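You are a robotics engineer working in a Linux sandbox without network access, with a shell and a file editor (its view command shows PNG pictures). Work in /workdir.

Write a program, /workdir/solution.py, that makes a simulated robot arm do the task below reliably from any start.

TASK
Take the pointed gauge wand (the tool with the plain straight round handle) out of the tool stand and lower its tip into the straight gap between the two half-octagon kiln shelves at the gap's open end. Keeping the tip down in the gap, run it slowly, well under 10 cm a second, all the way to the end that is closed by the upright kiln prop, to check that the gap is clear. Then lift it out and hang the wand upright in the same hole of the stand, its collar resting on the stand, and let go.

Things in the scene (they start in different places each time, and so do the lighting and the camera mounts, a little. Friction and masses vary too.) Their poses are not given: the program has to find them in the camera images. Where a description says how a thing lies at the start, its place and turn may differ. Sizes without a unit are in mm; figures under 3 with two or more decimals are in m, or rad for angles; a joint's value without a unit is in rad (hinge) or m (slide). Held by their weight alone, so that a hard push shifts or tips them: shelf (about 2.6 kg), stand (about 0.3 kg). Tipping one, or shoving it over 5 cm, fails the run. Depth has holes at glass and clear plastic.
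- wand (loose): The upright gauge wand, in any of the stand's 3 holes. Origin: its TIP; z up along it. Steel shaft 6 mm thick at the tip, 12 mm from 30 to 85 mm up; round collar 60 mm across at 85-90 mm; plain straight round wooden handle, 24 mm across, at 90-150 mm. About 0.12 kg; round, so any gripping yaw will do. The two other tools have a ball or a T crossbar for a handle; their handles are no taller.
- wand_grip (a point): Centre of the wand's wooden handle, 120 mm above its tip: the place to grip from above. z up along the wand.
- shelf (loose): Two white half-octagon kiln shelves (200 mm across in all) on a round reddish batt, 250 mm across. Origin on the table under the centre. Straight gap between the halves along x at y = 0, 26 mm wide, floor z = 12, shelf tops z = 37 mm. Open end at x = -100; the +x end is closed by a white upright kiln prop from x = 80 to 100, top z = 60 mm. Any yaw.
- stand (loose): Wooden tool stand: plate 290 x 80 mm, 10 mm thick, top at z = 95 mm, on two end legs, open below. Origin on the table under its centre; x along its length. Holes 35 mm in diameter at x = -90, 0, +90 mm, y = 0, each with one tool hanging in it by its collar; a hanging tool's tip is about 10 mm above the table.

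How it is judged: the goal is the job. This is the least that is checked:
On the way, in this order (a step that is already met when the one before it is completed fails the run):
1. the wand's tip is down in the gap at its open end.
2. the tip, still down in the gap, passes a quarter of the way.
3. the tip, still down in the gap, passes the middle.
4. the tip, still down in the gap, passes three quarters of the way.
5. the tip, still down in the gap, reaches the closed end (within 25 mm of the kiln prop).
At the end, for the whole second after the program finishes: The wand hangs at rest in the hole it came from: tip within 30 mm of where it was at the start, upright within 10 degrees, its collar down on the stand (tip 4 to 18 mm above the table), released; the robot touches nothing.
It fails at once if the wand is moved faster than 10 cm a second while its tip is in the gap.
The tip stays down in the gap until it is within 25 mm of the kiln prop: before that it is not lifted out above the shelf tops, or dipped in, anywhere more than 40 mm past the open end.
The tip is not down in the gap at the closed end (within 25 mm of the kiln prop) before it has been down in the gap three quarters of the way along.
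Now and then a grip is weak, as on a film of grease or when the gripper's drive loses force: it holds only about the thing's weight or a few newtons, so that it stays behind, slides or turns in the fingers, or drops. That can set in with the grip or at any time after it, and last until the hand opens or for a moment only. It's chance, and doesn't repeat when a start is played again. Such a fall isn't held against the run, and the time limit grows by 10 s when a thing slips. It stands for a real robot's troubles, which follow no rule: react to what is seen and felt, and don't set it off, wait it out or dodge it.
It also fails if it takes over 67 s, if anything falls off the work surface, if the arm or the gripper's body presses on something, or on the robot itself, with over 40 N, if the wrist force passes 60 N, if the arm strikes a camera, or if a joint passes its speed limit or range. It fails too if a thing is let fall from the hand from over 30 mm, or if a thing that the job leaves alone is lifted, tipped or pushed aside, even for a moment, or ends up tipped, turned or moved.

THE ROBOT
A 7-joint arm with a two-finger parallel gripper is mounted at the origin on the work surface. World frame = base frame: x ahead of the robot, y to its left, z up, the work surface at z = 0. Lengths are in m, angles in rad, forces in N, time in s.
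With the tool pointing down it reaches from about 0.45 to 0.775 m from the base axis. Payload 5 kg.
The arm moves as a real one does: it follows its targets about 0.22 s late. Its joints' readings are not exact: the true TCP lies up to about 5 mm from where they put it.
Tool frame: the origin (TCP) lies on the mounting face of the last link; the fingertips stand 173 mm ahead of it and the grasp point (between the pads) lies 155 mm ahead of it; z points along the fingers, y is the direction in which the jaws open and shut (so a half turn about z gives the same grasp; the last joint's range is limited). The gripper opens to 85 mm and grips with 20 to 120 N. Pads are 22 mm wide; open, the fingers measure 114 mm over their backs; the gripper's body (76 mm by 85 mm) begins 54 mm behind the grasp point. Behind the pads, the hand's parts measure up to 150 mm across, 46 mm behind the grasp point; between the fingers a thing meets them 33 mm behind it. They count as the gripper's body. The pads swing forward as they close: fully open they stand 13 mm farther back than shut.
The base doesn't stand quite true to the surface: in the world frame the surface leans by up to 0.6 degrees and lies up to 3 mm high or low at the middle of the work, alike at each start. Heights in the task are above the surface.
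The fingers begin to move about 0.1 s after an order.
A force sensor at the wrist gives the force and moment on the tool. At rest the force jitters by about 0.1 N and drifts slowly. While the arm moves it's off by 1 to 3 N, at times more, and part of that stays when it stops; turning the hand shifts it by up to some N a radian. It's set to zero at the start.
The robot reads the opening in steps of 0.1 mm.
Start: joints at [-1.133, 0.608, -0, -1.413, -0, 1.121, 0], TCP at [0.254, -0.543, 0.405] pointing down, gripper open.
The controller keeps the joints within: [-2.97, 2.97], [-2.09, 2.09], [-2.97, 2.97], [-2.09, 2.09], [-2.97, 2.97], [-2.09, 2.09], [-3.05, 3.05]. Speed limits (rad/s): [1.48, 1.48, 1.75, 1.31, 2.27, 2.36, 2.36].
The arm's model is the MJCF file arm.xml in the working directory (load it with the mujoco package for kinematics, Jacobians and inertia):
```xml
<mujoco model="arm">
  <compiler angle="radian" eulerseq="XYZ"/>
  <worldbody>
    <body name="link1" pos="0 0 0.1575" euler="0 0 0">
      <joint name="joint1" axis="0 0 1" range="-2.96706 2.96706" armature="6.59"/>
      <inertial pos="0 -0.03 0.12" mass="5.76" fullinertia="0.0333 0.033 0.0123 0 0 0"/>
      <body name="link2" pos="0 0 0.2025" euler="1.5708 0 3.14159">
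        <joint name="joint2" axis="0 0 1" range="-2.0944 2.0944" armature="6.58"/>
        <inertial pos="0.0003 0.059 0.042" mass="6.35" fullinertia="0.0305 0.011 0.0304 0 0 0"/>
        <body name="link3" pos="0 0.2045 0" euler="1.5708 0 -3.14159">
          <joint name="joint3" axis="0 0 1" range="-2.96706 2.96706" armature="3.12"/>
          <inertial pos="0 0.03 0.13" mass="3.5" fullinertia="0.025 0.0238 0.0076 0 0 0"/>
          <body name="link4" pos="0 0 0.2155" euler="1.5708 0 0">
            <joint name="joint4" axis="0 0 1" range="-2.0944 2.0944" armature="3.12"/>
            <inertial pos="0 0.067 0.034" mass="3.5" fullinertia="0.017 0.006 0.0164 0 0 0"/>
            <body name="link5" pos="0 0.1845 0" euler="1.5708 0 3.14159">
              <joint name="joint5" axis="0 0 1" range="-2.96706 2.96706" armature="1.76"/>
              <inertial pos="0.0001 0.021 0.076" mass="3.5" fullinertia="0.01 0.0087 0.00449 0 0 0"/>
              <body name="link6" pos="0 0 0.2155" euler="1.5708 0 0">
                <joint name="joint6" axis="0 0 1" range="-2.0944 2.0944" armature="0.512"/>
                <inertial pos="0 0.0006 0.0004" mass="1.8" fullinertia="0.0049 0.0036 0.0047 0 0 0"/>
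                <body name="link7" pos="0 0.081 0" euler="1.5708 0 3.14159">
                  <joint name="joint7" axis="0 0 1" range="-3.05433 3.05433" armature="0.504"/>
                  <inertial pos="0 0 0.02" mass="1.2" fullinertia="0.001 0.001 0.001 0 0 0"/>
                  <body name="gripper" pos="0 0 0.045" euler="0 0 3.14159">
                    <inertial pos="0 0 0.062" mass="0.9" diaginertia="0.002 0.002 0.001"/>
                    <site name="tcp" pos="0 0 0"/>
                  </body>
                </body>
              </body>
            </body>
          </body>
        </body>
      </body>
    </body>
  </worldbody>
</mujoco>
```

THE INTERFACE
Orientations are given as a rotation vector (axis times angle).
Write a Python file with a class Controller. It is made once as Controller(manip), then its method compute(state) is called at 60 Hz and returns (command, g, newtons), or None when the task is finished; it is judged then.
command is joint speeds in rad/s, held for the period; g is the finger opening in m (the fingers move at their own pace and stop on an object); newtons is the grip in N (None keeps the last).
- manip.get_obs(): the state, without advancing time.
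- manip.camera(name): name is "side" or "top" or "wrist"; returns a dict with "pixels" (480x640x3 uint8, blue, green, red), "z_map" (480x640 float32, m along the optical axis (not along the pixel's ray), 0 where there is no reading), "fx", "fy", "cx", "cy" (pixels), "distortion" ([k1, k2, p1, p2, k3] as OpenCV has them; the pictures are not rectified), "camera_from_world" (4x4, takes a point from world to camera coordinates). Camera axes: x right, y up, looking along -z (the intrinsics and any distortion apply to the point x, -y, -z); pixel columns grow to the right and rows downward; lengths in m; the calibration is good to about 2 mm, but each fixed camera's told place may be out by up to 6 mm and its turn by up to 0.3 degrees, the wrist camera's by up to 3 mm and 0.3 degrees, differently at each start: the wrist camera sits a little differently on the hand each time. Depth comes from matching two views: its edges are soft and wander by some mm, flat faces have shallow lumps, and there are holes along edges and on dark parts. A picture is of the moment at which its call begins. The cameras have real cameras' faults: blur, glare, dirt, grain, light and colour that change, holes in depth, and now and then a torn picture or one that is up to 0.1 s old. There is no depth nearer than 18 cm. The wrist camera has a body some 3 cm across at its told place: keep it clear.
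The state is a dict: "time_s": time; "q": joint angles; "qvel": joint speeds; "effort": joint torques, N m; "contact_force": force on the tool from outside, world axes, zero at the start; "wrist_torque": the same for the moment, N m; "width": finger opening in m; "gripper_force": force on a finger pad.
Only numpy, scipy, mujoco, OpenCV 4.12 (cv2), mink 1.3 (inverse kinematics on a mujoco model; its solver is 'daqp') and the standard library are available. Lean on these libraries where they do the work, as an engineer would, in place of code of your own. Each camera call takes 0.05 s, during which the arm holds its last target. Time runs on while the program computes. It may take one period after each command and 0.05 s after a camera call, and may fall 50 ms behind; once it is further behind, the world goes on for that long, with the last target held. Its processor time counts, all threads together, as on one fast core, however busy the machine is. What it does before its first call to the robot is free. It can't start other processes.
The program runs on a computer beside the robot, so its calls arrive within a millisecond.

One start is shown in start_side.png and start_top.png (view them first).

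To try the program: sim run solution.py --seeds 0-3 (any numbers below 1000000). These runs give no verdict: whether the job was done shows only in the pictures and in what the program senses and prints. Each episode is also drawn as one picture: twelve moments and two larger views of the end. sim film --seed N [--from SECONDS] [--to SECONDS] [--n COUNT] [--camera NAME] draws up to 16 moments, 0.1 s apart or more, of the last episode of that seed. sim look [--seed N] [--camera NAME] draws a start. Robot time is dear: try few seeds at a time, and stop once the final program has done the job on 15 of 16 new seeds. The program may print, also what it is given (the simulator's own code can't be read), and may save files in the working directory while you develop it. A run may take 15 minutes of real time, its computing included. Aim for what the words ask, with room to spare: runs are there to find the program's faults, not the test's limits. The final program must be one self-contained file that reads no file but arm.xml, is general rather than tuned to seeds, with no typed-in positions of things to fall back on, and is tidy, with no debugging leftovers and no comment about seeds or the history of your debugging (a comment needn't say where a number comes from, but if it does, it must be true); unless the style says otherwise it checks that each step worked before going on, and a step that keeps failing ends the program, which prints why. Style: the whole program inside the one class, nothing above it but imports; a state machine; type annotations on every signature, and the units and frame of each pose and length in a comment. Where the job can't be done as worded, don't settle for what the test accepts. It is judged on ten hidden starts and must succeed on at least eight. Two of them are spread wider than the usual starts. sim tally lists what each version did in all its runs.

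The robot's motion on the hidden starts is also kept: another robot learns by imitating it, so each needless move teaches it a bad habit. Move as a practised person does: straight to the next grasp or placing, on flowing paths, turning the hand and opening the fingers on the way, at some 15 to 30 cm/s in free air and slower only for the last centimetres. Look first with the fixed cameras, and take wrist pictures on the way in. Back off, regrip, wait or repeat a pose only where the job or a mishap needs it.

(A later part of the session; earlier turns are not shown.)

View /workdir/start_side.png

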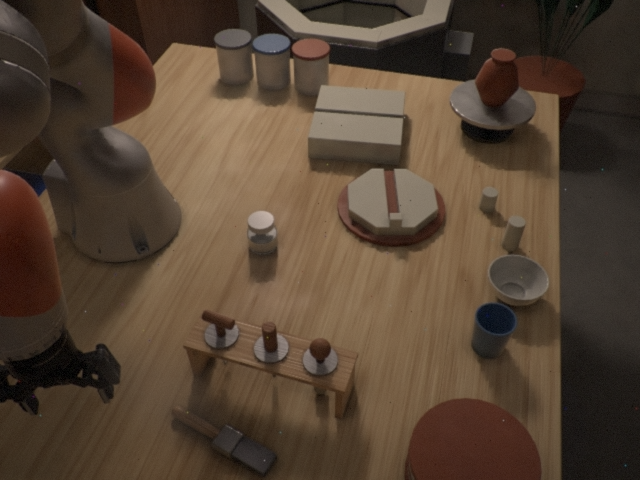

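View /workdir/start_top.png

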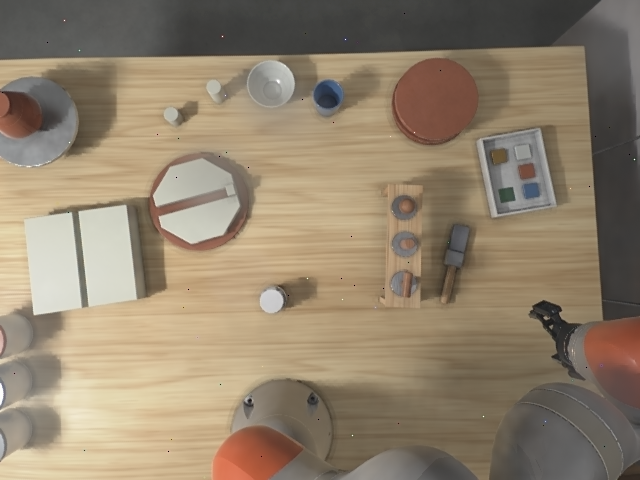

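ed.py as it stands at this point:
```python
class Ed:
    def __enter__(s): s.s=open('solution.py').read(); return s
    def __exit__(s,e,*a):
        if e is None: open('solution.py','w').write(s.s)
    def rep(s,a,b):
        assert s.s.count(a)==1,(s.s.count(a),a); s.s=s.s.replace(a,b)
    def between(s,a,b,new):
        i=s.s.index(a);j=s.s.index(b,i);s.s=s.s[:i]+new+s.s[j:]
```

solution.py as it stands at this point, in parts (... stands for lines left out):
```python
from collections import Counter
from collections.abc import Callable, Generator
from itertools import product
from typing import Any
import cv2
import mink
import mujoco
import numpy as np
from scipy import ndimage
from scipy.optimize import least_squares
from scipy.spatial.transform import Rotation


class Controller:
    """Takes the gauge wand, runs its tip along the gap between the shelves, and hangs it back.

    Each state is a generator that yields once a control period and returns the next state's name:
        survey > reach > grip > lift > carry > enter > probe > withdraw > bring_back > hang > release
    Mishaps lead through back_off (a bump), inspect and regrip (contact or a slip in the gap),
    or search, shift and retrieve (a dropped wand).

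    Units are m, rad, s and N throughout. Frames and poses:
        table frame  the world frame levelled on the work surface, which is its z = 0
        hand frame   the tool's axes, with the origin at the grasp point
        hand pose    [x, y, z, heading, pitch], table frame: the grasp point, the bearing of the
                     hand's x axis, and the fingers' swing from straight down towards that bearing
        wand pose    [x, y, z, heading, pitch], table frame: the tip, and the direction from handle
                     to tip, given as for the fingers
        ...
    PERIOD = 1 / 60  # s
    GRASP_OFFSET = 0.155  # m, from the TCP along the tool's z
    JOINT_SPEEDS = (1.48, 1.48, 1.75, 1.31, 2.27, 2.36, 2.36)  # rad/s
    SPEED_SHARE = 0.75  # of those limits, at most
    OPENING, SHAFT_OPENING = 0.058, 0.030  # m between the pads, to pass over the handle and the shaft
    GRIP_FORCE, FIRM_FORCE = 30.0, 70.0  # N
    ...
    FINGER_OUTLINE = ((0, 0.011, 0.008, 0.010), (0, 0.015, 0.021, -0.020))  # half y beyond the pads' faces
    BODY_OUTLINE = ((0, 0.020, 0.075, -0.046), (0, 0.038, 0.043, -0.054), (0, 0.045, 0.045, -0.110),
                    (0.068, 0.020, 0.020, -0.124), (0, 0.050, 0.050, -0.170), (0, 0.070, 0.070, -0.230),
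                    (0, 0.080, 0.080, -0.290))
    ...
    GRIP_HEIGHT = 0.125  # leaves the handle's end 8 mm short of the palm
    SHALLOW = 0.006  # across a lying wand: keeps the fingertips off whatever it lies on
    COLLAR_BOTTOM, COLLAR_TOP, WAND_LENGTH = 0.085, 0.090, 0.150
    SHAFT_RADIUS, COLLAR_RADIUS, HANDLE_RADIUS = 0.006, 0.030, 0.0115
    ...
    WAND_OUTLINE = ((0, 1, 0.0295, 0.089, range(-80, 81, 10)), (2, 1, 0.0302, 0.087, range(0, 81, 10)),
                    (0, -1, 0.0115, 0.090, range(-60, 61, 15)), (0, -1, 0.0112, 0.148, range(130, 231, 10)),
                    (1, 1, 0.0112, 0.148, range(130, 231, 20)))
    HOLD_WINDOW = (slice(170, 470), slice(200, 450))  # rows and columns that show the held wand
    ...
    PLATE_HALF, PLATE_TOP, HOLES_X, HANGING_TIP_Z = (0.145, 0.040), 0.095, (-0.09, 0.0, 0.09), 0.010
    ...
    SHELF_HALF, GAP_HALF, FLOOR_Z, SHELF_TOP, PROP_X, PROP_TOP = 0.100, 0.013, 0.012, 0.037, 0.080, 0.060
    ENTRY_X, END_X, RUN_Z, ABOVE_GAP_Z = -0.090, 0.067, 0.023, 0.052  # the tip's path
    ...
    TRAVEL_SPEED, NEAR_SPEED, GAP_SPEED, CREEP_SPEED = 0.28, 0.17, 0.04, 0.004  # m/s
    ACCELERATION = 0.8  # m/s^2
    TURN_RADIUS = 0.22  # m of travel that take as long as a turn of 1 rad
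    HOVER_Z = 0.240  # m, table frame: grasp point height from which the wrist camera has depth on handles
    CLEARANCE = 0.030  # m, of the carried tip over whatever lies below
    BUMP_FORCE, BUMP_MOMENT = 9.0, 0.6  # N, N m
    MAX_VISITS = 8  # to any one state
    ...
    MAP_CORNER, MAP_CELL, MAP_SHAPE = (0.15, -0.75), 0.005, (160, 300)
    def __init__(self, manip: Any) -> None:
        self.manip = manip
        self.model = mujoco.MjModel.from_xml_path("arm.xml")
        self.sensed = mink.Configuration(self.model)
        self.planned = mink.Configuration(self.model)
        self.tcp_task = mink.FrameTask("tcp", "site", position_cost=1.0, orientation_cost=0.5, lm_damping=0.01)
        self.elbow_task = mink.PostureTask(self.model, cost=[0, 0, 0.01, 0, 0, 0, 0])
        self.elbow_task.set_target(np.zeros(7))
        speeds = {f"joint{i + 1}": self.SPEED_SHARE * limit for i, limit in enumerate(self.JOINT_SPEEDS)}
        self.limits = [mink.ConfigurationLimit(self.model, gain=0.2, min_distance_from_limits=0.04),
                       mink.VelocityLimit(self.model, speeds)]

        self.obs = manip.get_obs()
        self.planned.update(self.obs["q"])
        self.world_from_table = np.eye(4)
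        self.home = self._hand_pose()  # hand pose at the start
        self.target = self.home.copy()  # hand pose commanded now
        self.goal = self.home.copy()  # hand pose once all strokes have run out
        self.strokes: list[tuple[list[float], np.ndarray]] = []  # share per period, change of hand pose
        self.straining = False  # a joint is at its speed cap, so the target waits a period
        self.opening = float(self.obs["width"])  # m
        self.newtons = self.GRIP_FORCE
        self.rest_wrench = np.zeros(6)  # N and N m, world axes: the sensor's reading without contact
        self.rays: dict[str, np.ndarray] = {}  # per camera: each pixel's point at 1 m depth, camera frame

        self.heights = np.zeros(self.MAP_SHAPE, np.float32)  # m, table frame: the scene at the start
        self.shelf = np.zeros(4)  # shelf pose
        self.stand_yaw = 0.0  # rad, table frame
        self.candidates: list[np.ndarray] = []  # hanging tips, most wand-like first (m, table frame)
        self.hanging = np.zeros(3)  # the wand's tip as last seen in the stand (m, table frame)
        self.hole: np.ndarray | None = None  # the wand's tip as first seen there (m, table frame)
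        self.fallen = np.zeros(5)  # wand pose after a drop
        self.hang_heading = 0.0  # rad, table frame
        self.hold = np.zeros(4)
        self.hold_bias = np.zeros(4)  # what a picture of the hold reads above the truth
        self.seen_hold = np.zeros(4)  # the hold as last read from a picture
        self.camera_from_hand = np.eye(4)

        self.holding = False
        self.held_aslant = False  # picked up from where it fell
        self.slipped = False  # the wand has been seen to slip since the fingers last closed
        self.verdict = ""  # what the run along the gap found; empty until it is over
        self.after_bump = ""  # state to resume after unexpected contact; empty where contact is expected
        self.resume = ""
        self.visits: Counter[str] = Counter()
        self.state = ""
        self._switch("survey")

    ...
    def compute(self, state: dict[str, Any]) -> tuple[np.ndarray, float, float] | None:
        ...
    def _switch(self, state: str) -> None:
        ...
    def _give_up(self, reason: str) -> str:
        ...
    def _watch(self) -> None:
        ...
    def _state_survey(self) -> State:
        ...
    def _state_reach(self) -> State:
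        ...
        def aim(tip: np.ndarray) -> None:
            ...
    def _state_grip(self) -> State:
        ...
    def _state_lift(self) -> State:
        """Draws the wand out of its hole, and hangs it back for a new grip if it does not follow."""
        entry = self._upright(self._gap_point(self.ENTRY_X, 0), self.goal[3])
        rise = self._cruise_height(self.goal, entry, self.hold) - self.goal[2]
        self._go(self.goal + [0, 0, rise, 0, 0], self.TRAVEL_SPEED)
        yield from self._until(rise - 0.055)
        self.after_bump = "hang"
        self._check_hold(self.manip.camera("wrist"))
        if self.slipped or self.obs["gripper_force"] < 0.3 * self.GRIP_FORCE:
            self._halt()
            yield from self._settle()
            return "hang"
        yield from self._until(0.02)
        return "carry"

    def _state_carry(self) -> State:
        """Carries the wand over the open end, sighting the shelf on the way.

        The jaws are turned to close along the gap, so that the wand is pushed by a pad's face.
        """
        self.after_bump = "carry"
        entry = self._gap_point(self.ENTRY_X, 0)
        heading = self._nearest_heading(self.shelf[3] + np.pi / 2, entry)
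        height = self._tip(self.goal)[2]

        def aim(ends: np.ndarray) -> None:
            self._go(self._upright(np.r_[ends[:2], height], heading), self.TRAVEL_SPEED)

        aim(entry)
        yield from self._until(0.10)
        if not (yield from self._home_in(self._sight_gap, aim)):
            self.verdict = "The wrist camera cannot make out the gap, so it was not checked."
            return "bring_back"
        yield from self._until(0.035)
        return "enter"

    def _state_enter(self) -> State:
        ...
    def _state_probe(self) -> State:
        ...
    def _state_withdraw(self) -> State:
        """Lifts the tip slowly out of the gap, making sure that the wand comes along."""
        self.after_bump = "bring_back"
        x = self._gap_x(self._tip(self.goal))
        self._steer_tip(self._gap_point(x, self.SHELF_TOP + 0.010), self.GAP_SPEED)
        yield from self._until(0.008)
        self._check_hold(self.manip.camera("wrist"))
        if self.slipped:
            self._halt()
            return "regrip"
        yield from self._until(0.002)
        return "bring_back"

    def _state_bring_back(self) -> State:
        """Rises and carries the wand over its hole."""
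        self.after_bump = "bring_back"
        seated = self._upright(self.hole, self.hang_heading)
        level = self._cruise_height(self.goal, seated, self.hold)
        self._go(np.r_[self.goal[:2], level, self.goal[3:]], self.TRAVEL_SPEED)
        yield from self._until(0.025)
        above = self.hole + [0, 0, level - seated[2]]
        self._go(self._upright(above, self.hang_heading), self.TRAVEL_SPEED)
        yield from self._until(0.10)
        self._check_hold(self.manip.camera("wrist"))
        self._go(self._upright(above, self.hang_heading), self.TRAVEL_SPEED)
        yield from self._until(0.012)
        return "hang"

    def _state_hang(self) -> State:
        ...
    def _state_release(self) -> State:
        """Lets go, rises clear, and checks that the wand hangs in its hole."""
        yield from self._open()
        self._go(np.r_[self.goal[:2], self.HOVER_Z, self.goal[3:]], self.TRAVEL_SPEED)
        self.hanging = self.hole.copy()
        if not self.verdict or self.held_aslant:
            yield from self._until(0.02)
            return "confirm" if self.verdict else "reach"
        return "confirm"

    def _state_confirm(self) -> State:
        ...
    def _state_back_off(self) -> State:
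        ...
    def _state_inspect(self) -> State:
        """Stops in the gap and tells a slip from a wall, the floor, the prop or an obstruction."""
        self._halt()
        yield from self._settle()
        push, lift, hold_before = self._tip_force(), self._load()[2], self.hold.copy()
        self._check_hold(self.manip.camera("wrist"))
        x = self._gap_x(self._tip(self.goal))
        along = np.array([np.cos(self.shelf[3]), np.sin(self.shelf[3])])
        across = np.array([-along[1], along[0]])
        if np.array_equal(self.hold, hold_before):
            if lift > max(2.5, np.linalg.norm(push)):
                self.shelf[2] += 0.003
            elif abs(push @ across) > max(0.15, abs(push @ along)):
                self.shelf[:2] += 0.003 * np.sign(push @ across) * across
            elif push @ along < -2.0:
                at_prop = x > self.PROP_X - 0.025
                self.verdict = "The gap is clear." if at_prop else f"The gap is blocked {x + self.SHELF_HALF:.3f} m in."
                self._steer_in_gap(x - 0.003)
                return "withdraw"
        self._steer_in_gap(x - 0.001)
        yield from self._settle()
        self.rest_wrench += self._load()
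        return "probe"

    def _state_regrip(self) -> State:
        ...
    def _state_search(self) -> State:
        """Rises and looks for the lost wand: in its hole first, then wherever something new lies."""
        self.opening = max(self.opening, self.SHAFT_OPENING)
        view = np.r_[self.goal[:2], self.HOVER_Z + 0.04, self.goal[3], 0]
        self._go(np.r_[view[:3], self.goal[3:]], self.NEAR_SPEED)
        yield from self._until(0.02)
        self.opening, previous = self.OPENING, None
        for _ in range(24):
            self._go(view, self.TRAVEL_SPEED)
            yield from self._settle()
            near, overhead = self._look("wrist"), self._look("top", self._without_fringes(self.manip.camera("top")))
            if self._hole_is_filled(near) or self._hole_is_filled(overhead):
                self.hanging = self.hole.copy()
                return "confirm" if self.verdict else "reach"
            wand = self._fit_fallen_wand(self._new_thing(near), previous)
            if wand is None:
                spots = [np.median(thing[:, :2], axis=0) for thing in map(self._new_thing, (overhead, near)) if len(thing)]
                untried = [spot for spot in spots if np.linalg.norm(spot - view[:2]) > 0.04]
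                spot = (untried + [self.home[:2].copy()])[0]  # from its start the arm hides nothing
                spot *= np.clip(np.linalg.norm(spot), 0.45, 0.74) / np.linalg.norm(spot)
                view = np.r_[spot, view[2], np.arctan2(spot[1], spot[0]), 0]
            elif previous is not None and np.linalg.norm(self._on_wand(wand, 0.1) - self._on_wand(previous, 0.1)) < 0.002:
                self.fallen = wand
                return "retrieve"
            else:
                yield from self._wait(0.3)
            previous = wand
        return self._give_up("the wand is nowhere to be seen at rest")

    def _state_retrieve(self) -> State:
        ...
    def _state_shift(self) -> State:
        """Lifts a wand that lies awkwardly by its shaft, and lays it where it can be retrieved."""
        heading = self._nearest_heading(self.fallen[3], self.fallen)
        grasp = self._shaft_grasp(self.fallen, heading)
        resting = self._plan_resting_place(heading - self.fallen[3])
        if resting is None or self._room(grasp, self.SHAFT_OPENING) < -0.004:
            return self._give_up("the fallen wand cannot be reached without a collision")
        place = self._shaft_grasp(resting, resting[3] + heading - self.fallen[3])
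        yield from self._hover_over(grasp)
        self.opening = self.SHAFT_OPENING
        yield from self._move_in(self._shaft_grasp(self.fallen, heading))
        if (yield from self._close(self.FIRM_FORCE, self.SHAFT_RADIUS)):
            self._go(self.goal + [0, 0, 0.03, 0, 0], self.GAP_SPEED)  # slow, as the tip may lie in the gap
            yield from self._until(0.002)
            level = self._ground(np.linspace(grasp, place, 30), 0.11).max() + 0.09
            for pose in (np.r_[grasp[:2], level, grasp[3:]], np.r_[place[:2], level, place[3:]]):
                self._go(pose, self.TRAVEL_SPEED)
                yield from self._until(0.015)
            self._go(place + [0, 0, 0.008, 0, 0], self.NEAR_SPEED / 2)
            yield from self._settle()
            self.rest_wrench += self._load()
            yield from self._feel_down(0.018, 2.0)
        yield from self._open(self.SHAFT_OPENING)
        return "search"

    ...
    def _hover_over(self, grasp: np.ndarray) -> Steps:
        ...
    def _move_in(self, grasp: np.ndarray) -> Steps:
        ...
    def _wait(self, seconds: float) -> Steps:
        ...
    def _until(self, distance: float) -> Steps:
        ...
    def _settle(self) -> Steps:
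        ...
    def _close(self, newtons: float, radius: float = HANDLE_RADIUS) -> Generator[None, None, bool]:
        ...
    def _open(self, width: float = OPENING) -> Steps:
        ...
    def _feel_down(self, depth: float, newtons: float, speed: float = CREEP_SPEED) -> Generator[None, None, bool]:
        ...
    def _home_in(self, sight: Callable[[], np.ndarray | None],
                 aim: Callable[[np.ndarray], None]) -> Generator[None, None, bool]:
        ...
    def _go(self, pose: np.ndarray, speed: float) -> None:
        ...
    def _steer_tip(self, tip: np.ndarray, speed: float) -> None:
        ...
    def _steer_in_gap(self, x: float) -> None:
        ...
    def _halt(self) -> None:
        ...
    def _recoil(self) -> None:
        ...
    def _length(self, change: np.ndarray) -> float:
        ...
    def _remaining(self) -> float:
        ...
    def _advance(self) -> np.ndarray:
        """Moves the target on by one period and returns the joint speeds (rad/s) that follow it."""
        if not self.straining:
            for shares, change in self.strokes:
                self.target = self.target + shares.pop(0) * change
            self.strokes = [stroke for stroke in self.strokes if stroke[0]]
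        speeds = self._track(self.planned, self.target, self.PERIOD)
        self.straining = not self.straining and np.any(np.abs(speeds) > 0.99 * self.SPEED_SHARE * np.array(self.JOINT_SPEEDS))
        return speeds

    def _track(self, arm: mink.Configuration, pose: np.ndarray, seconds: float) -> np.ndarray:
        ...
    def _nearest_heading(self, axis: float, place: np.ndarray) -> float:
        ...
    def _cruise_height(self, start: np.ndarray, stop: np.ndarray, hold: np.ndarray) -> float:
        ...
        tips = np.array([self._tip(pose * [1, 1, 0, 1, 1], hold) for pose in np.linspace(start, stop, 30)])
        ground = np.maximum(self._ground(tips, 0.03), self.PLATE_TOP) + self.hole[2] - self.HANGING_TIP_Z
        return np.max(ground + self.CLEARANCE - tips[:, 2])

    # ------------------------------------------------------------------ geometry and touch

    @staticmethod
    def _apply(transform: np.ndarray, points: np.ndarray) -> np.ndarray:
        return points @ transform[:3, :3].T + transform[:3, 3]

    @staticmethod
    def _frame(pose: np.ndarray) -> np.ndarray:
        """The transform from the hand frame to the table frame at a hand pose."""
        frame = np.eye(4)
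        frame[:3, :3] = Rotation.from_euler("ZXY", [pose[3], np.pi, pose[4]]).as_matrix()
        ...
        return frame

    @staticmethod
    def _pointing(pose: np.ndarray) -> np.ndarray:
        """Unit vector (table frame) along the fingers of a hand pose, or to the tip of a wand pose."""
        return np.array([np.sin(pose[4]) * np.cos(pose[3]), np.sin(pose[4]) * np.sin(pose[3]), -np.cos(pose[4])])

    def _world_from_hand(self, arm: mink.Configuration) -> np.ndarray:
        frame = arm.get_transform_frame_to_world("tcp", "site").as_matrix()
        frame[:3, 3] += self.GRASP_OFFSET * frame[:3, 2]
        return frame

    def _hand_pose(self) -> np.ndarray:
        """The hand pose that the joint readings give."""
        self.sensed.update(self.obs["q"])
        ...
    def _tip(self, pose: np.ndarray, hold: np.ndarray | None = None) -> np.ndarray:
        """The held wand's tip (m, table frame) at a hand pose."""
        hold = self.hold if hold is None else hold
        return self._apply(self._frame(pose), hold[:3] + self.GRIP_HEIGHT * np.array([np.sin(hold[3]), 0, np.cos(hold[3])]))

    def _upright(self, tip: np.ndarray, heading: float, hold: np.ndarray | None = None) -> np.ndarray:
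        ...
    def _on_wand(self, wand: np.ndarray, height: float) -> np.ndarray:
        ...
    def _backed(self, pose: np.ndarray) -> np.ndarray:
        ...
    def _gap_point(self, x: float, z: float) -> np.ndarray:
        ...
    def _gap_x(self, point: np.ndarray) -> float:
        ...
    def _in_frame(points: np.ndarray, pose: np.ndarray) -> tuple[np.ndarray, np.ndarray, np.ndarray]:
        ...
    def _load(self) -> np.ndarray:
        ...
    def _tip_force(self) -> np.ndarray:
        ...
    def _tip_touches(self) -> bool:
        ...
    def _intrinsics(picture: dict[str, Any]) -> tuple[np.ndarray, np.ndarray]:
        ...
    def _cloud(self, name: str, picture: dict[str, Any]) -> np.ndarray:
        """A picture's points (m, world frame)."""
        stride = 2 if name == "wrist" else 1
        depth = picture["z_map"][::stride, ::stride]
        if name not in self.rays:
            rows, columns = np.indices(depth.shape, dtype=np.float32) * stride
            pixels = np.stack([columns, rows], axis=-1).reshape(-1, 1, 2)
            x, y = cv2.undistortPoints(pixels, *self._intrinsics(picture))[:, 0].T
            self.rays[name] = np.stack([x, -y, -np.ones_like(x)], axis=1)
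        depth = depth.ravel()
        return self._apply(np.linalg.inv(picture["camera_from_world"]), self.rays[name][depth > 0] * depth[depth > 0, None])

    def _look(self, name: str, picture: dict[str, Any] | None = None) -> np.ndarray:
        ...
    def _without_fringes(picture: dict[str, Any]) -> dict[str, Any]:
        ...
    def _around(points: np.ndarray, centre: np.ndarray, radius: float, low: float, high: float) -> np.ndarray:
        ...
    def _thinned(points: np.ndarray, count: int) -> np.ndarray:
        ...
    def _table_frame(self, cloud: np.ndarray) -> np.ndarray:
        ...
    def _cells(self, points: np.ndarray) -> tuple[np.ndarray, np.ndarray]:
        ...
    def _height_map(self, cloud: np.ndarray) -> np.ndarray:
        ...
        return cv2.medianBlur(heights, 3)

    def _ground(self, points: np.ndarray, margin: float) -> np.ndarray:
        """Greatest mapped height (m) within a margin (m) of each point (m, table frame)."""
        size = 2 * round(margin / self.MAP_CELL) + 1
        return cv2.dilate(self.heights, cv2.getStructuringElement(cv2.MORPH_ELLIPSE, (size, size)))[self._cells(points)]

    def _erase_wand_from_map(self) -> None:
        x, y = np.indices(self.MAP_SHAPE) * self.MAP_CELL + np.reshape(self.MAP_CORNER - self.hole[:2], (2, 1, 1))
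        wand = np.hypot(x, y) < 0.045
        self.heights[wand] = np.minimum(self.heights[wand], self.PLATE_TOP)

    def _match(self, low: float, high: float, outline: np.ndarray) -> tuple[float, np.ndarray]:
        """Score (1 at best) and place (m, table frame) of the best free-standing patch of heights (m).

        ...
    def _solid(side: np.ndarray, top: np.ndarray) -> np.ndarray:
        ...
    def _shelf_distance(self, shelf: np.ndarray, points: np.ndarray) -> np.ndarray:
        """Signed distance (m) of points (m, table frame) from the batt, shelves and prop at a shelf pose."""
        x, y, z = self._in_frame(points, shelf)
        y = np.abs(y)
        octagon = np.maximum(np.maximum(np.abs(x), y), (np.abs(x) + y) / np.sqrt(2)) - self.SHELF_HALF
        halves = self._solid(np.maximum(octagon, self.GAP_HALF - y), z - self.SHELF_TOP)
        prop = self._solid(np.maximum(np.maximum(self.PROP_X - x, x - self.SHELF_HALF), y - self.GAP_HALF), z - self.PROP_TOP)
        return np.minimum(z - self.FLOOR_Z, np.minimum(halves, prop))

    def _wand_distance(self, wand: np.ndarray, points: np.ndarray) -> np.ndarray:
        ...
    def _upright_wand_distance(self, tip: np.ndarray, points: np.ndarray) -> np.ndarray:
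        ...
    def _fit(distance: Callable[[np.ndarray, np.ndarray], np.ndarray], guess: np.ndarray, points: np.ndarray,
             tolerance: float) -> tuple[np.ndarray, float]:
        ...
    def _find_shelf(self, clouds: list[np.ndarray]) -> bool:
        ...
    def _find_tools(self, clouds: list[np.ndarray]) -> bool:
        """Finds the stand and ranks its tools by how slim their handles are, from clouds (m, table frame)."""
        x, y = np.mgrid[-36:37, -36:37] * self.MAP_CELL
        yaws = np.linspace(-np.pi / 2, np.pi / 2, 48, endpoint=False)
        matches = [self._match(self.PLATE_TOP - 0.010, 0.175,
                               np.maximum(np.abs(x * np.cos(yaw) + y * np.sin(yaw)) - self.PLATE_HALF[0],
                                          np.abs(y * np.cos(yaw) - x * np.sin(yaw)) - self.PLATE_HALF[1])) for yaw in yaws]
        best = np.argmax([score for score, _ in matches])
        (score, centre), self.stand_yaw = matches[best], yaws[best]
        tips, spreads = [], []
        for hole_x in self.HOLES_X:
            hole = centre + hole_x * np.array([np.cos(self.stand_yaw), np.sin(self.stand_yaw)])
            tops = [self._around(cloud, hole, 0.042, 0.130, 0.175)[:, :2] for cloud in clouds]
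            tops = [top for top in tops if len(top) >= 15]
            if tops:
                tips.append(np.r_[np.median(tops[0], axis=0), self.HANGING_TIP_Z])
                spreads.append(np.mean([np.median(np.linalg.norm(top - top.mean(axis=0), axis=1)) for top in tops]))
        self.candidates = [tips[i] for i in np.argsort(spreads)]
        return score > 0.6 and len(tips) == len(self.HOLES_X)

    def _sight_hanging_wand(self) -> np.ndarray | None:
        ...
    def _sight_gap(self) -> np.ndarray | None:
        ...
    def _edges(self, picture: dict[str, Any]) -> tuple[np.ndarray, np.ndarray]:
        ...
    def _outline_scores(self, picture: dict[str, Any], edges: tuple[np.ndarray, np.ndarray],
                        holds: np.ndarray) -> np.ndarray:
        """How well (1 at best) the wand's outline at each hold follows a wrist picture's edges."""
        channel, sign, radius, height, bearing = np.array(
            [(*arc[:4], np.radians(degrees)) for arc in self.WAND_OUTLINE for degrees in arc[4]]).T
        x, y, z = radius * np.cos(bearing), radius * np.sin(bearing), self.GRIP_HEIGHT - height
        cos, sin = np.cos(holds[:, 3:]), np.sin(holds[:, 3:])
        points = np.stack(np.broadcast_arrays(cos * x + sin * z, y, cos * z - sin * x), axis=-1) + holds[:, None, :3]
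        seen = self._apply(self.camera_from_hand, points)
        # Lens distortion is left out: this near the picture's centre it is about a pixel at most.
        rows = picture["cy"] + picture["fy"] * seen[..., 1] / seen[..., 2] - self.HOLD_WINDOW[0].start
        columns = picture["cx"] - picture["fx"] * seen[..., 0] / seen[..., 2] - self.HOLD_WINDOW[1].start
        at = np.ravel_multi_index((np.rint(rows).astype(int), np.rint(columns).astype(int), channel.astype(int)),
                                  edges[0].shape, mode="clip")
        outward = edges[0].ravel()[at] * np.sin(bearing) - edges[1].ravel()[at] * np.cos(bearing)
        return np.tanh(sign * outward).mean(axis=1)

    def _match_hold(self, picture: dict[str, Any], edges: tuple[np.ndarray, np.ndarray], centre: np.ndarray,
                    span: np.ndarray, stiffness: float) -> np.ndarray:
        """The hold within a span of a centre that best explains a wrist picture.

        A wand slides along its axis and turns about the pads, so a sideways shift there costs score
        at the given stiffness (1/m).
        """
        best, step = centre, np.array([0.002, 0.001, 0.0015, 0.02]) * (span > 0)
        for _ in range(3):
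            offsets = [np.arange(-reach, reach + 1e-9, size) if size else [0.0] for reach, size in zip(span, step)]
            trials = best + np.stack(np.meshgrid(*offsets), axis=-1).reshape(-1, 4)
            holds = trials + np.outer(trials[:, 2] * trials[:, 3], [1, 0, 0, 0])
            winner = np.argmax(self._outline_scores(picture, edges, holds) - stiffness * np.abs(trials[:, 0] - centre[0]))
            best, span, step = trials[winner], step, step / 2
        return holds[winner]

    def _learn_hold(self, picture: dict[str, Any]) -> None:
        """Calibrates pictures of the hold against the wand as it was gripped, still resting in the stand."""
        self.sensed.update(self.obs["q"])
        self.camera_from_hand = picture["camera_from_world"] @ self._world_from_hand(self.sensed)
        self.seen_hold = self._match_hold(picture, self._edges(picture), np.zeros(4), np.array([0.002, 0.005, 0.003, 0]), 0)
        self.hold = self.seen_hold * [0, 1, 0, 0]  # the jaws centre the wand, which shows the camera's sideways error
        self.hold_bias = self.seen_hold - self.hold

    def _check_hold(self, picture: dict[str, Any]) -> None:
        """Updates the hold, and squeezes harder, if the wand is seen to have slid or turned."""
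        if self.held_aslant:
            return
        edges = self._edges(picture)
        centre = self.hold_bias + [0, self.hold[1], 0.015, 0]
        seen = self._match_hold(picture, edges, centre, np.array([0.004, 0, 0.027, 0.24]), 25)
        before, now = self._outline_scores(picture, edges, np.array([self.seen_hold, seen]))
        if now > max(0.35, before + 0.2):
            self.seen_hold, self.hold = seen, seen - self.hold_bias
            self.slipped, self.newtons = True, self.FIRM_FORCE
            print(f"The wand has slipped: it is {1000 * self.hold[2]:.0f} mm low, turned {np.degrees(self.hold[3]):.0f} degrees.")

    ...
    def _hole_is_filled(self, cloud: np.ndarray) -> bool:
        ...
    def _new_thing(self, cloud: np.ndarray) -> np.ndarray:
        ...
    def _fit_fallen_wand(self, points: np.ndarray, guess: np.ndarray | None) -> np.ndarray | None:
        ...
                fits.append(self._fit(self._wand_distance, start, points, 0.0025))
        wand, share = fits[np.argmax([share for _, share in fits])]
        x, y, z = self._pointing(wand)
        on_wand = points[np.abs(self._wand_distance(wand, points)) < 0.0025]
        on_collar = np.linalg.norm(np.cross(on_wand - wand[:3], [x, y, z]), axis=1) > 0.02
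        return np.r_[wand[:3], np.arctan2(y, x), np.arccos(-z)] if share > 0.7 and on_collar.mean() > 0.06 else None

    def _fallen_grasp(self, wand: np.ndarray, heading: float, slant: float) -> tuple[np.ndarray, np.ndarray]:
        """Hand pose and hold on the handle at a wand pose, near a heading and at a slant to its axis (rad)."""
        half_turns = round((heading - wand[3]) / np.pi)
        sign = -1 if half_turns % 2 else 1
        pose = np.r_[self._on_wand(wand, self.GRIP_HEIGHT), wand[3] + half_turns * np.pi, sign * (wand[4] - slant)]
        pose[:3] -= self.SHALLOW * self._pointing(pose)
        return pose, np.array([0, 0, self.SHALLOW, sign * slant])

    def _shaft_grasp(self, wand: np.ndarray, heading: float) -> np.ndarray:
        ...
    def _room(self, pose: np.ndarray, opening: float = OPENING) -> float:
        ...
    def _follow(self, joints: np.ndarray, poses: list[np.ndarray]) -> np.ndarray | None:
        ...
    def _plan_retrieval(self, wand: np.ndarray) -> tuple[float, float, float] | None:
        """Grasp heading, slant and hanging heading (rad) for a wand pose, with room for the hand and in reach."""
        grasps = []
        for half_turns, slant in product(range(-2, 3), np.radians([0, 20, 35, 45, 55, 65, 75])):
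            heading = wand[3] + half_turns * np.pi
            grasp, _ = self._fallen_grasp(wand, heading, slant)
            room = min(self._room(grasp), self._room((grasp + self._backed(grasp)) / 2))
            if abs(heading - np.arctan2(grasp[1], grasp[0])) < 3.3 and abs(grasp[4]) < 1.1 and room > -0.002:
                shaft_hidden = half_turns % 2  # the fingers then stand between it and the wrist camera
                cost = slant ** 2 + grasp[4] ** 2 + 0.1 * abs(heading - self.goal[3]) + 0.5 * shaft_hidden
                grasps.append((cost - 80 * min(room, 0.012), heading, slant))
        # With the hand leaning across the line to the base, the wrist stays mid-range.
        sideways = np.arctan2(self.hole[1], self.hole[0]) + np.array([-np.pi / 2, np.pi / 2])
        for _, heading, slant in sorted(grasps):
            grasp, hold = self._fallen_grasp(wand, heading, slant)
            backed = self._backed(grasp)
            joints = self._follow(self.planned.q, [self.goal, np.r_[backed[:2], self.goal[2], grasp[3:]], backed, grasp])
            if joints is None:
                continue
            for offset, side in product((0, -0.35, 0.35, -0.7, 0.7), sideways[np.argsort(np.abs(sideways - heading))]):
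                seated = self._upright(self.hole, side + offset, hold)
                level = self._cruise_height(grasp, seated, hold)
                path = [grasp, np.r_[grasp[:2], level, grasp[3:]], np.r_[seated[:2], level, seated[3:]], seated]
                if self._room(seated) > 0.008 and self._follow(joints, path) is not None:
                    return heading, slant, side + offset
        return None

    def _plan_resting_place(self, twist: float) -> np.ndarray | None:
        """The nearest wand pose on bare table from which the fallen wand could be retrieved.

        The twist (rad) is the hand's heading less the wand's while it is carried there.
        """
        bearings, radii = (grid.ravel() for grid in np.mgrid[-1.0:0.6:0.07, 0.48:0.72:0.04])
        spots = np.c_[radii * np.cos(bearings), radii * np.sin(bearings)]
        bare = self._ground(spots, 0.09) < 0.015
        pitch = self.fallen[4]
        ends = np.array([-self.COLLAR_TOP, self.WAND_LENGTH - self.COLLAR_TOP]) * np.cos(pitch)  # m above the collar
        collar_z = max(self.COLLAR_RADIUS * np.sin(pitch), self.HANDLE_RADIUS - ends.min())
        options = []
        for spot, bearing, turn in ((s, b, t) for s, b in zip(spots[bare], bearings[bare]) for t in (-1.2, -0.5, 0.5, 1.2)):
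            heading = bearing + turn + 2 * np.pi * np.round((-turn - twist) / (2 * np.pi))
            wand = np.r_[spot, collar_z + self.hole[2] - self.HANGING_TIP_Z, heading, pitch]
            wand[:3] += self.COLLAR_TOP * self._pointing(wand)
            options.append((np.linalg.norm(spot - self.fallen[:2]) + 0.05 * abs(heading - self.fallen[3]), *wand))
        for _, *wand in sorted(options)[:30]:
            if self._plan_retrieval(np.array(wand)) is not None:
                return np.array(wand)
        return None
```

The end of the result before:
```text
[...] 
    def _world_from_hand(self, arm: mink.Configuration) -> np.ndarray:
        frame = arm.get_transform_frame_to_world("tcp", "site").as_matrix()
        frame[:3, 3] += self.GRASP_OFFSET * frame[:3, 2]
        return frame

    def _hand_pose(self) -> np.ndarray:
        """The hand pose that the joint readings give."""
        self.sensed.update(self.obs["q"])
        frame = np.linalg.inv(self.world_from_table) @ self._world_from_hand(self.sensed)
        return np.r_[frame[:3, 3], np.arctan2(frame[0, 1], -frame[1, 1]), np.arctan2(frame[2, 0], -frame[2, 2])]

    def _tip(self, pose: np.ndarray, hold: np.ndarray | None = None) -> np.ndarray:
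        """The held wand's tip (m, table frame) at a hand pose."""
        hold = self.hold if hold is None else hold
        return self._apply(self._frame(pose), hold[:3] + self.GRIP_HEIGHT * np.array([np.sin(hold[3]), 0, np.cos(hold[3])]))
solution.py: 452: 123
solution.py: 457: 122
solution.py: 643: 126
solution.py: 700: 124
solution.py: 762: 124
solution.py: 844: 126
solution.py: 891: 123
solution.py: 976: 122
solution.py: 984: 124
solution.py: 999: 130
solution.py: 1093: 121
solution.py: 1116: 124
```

```bash
cd /workdir; python - <<'E'
from ed import Ed
with Ed() as e:
  e.rep("        survey > reach > grip > lift > carry > enter > probe > withdraw > bring_back > hang > release\n","        survey > reach > grip > lift > carry > enter > probe > withdraw > bring_back > hang > release > confirm\n")
  e.rep('"""Lets go, rises clear, and checks that the wand hangs in its hole."""','"""Lets go and rises clear; if the gap is still to be checked, goes on to a new grip."""')
  e.rep('''        x = self._gap_x(self._tip(self.goal))
        along =''','''        x = self._gap_x(self._tip(self.goal))
        print(f"Stopped to inspect {x + self.SHELF_HALF:.3f} m into the gap.")
        along =''')
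  e.rep('''                self.verdict = "The gap is clear." if at_prop else f"The gap is blocked {x + self.SHELF_HALF:.3f} m in."''','''                self.verdict = "The gap is clear." if at_prop else "The gap is blocked there."''')
  e.rep("it is about a pixel at most","it is small")
  e.rep('''            near, overhead = self._look("wrist"), self._look("top", self._without_fringes(self.manip.camera("top")))
''','''            near = self._look("wrist")
            overhead = self._look("top", self._without_fringes(self.manip.camera("top")))
''')
  e.rep('''                spots = [np.median(thing[:, :2], axis=0) for thing in map(self._new_thing, (overhead, near)) if len(thing)]
''','''                things = map(self._new_thing, (overhead, near))
                spots = [np.median(thing[:, :2], axis=0) for thing in things if len(thing)]  # m, table frame
''')
  e.rep('''            elif previous is not None and np.linalg.norm(self._on_wand(wand, 0.1) - self._on_wand(previous, 0.1)) < 0.002:
''','''            elif previous is not None and self._lies_still(previous, wand):
''')
  e.rep('''    def _fallen_grasp''','''    def _lies_still(self, before: np.ndarray, now: np.ndarray) -> bool:
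        """Whether the handle is in the same place at two wand poses."""
        return np.linalg.norm(self._on_wand(now, 0.1) - self._on_wand(before, 0.1)) < 0.002

    def _fallen_grasp''')
  e.rep('''        self.straining = not self.straining and np.any(np.abs(speeds) > 0.99 * self.SPEED_SHARE * np.array(self.JOINT_SPEEDS))
''','''        self.straining = not self.straining and np.max(np.abs(speeds) / self.JOINT_SPEEDS) > 0.99 * self.SPEED_SHARE
''')
  e.rep('''        return self._apply(self._frame(pose), hold[:3] + self.GRIP_HEIGHT * np.array([np.sin(hold[3]), 0, np.cos(hold[3])]))
''','''        downwards = np.array([np.sin(hold[3]), 0, np.cos(hold[3])])  # hand frame
        return self._apply(self._frame(pose), hold[:3] + self.GRIP_HEIGHT * downwards)
''')
  e.rep('''        return self._apply(np.linalg.inv(picture["camera_from_world"]), self.rays[name][depth > 0] * depth[depth > 0, None])
''','''        points = self.rays[name][depth > 0] * depth[depth > 0, None]  # m, camera frame
        return self._apply(np.linalg.inv(picture["camera_from_world"]), points)
''')
  e.rep('''        prop = self._solid(np.maximum(np.maximum(self.PROP_X - x, x - self.SHELF_HALF), y - self.GAP_HALF), z - self.PROP_TOP)
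''','''        beside_prop = np.maximum(np.maximum(self.PROP_X - x, x - self.SHELF_HALF), y - self.GAP_HALF)
        prop = self._solid(beside_prop, z - self.PROP_TOP)
''')
  e.between("        matches = [self._match(","        best = np.argmax([score",'''        matches = []
        for yaw in yaws:
            along, across = x * np.cos(yaw) + y * np.sin(yaw), y * np.cos(yaw) - x * np.sin(yaw)
            outline = np.maximum(np.abs(along) - self.PLATE_HALF[0], np.abs(across) - self.PLATE_HALF[1])
            matches.append(self._match(self.PLATE_TOP - 0.010, 0.175, outline))
''')
  e.rep('''            winner = np.argmax(self._outline_scores(picture, edges, holds) - stiffness * np.abs(trials[:, 0] - centre[0]))
''','''            shift_costs = stiffness * np.abs(trials[:, 0] - centre[0])
            winner = np.argmax(self._outline_scores(picture, edges, holds) - shift_costs)
''')
  e.rep('''        self.seen_hold = self._match_hold(picture, self._edges(picture), np.zeros(4), np.array([0.002, 0.005, 0.003, 0]), 0)
''','''        span = np.array([0.002, 0.005, 0.003, 0])  # m and rad, hand frame
        self.seen_hold = self._match_hold(picture, self._edges(picture), np.zeros(4), span, 0)
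''')
  e.rep('''            print(f"The wand has slipped: it is {1000 * self.hold[2]:.0f} mm low, turned {np.degrees(self.hold[3]):.0f} degrees.")''','''            print(f"The wand has slipped: {self.hold[2]:.3f} m down, turned {self.hold[3]:.2f} rad.")''')
  e.rep('''            joints = self._follow(self.planned.q, [self.goal, np.r_[backed[:2], self.goal[2], grasp[3:]], backed, grasp])
''','''            way_in = [self.goal, np.r_[backed[:2], self.goal[2], grasp[3:]], backed, grasp]
            joints = self._follow(self.planned.q, way_in)
''')
  e.rep('''        for spot, bearing, turn in ((s, b, t) for s, b in zip(spots[bare], bearings[bare]) for t in (-1.2, -0.5, 0.5, 1.2)):''','''        for (spot, bearing), turn in product(zip(spots[bare], bearings[bare]), (-1.2, -0.5, 0.5, 1.2)):''')
  e.rep('''    def _world_from_hand(self, arm: mink.Configuration) -> np.ndarray:
''','''    def _world_from_hand(self, arm: mink.Configuration) -> np.ndarray:
        """The transform (m) from the hand frame to the world frame for an arm model."""
''')
  e.rep('''    def _apply(transform: np.ndarray, points: np.ndarray) -> np.ndarray:
''','''    def _apply(transform: np.ndarray, points: np.ndarray) -> np.ndarray:
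        """Points (m) taken from one frame to another by a 4 x 4 transform."""
''')
  e.rep('''    def _erase_wand_from_map(self) -> None:
''','''    def _erase_wand_from_map(self) -> None:
        """Lowers the height map to the stand's plate within 0.045 m of the wand's hole."""
''')
  e.rep("        self.camera_from_hand = np.eye(4)\n","        self.camera_from_hand = np.eye(4)  # m, the wrist camera's mount\n")
  e.rep("        self.world_from_table = np.eye(4)\n","        self.world_from_table = np.eye(4)  # m\n")
  e.rep("        self.hold = np.zeros(4)\n        self.hold_bias","        self.hold = np.zeros(4)  # hold of the wand now\n        self.hold_bias")
  e.rep("        height = self._tip(self.goal)[2]\n","        height = self._tip(self.goal)[2]  # m, table frame\n")
  e.rep("entry, self.hold) - self.goal[2]\n","entry, self.hold) - self.goal[2]  # m\n")
  e.rep("level - seated[2]]\n","level - seated[2]]  # m, table frame: the tip over the hole\n")
  e.rep("0.11).max() + 0.09\n","0.11).max() + 0.09  # m, table frame\n")
  e.rep("self.goal[3], 0]\n        self._go(np.r_[view","self.goal[3], 0]  # hand pose\n        self._go(np.r_[view")
  e.rep("    Units are m, rad, s and N throughout. Frames and poses:","    Units are m, rad, s and N throughout; points are in the table frame unless marked. Frames and poses:")
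E
awk 'length>120{print FNR": "length}' solution.py; python - <<'E'
import ast
t=ast.parse(open('/workdir/solution.py').read())
print([type(n).__name__ for n in t.body if not isinstance(n,(ast.Import,ast.ImportFrom))])
for n in ast.walk(t):
    if isinstance(n,ast.Lambda): print('lambda',n.lineno)
    if isinstance(n,ast.FunctionDef) and (n.returns is None or any(a.annotation is None and a.arg!='self' for a in n.args.args)): print(n.name)
E
sim run solution.py --seeds 100-107
```

```text
['ClassDef']
seed 100: ran (18.48 s, 0.2 s of it while the program computed)
  peaks (forces smoothed over 0.04 s; joint_speed as a share of its limit): {'wrist_N': 6.95, 'joint_speed': 0.65}
  printed:
    The gap is clear. The wand hangs in its hole.
seed 101: ran (18.02 s, 0.23 s of it while the program computed)
  peaks (forces smoothed over 0.04 s; joint_speed as a share of its limit): {'wrist_N': 5.66, 'joint_speed': 0.58}
  printed:
    The gap is clear. The wand hangs in its hole.
seed 102: ran (18.23 s, 0.2 s of it while the program computed)
  peaks (forces smoothed over 0.04 s; joint_speed as a share of its limit): {'wrist_N': 6.99, 'joint_speed': 0.4}
  printed:
    The gap is clear. The wand hangs in its hole.
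seed 103: ran (18.43 s, 0.2 s of it while the program computed)
  peaks (forces smoothed over 0.04 s; joint_speed as a share of its limit): {'wrist_N': 6.43, 'joint_speed': 0.38}
  printed:
    The gap is clear. The wand hangs in its hole.
seed 104: ran (17.38 s, 0.18 s of it while the program computed)
  peaks (forces smoothed over 0.04 s; joint_speed as a share of its limit): {'wrist_N': 14.13, 'joint_speed': 0.43}
  printed:
    The gap is clear. The wand hangs in its hole.
seed 105: ran (18.9 s, 0.17 s of it while the program computed)
  peaks (forces smoothed over 0.04 s; joint_speed as a share of its limit): {'wrist_N': 9.97, 'joint_speed': 0.51}
  printed:
    The gap is clear. The wand hangs in its hole.
seed 106: ran (18.67 s, 0.15 s of it while the program computed)
  peaks (forces smoothed over 0.04 s; joint_speed as a share of its limit): {'wrist_N': 6.12, 'joint_speed': 0.6}
  printed:
    The gap is clear. The wand hangs in its hole.
seed 107: ran (18.1 s, 0.17 s of it while the program computed)
  peaks (forces smoothed over 0.04 s; joint_speed as a share of its limit): {'wrist_N': 14.53, 'joint_speed': 0.44}
  printed:
    The gap is clear. The wand hangs in its hole.
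seed 100 drawn, picture: /workdir/pics/film_45_100.png
seed 101 drawn, picture: /workdir/pics/film_45_101.png
seed 102 drawn, picture: /workdir/pics/film_45_102.png
seed 103 drawn, picture: /workdir/pics/film_45_103.png
seed 104 drawn, picture: /workdir/pics/film_45_104.png
seed 105 drawn, picture: /workdir/pics/film_45_105.png
seed 106 drawn, picture: /workdir/pics/film_45_106.png
seed 107 drawn, picture: /workdir/pics/film_45_107.png
8 run
```

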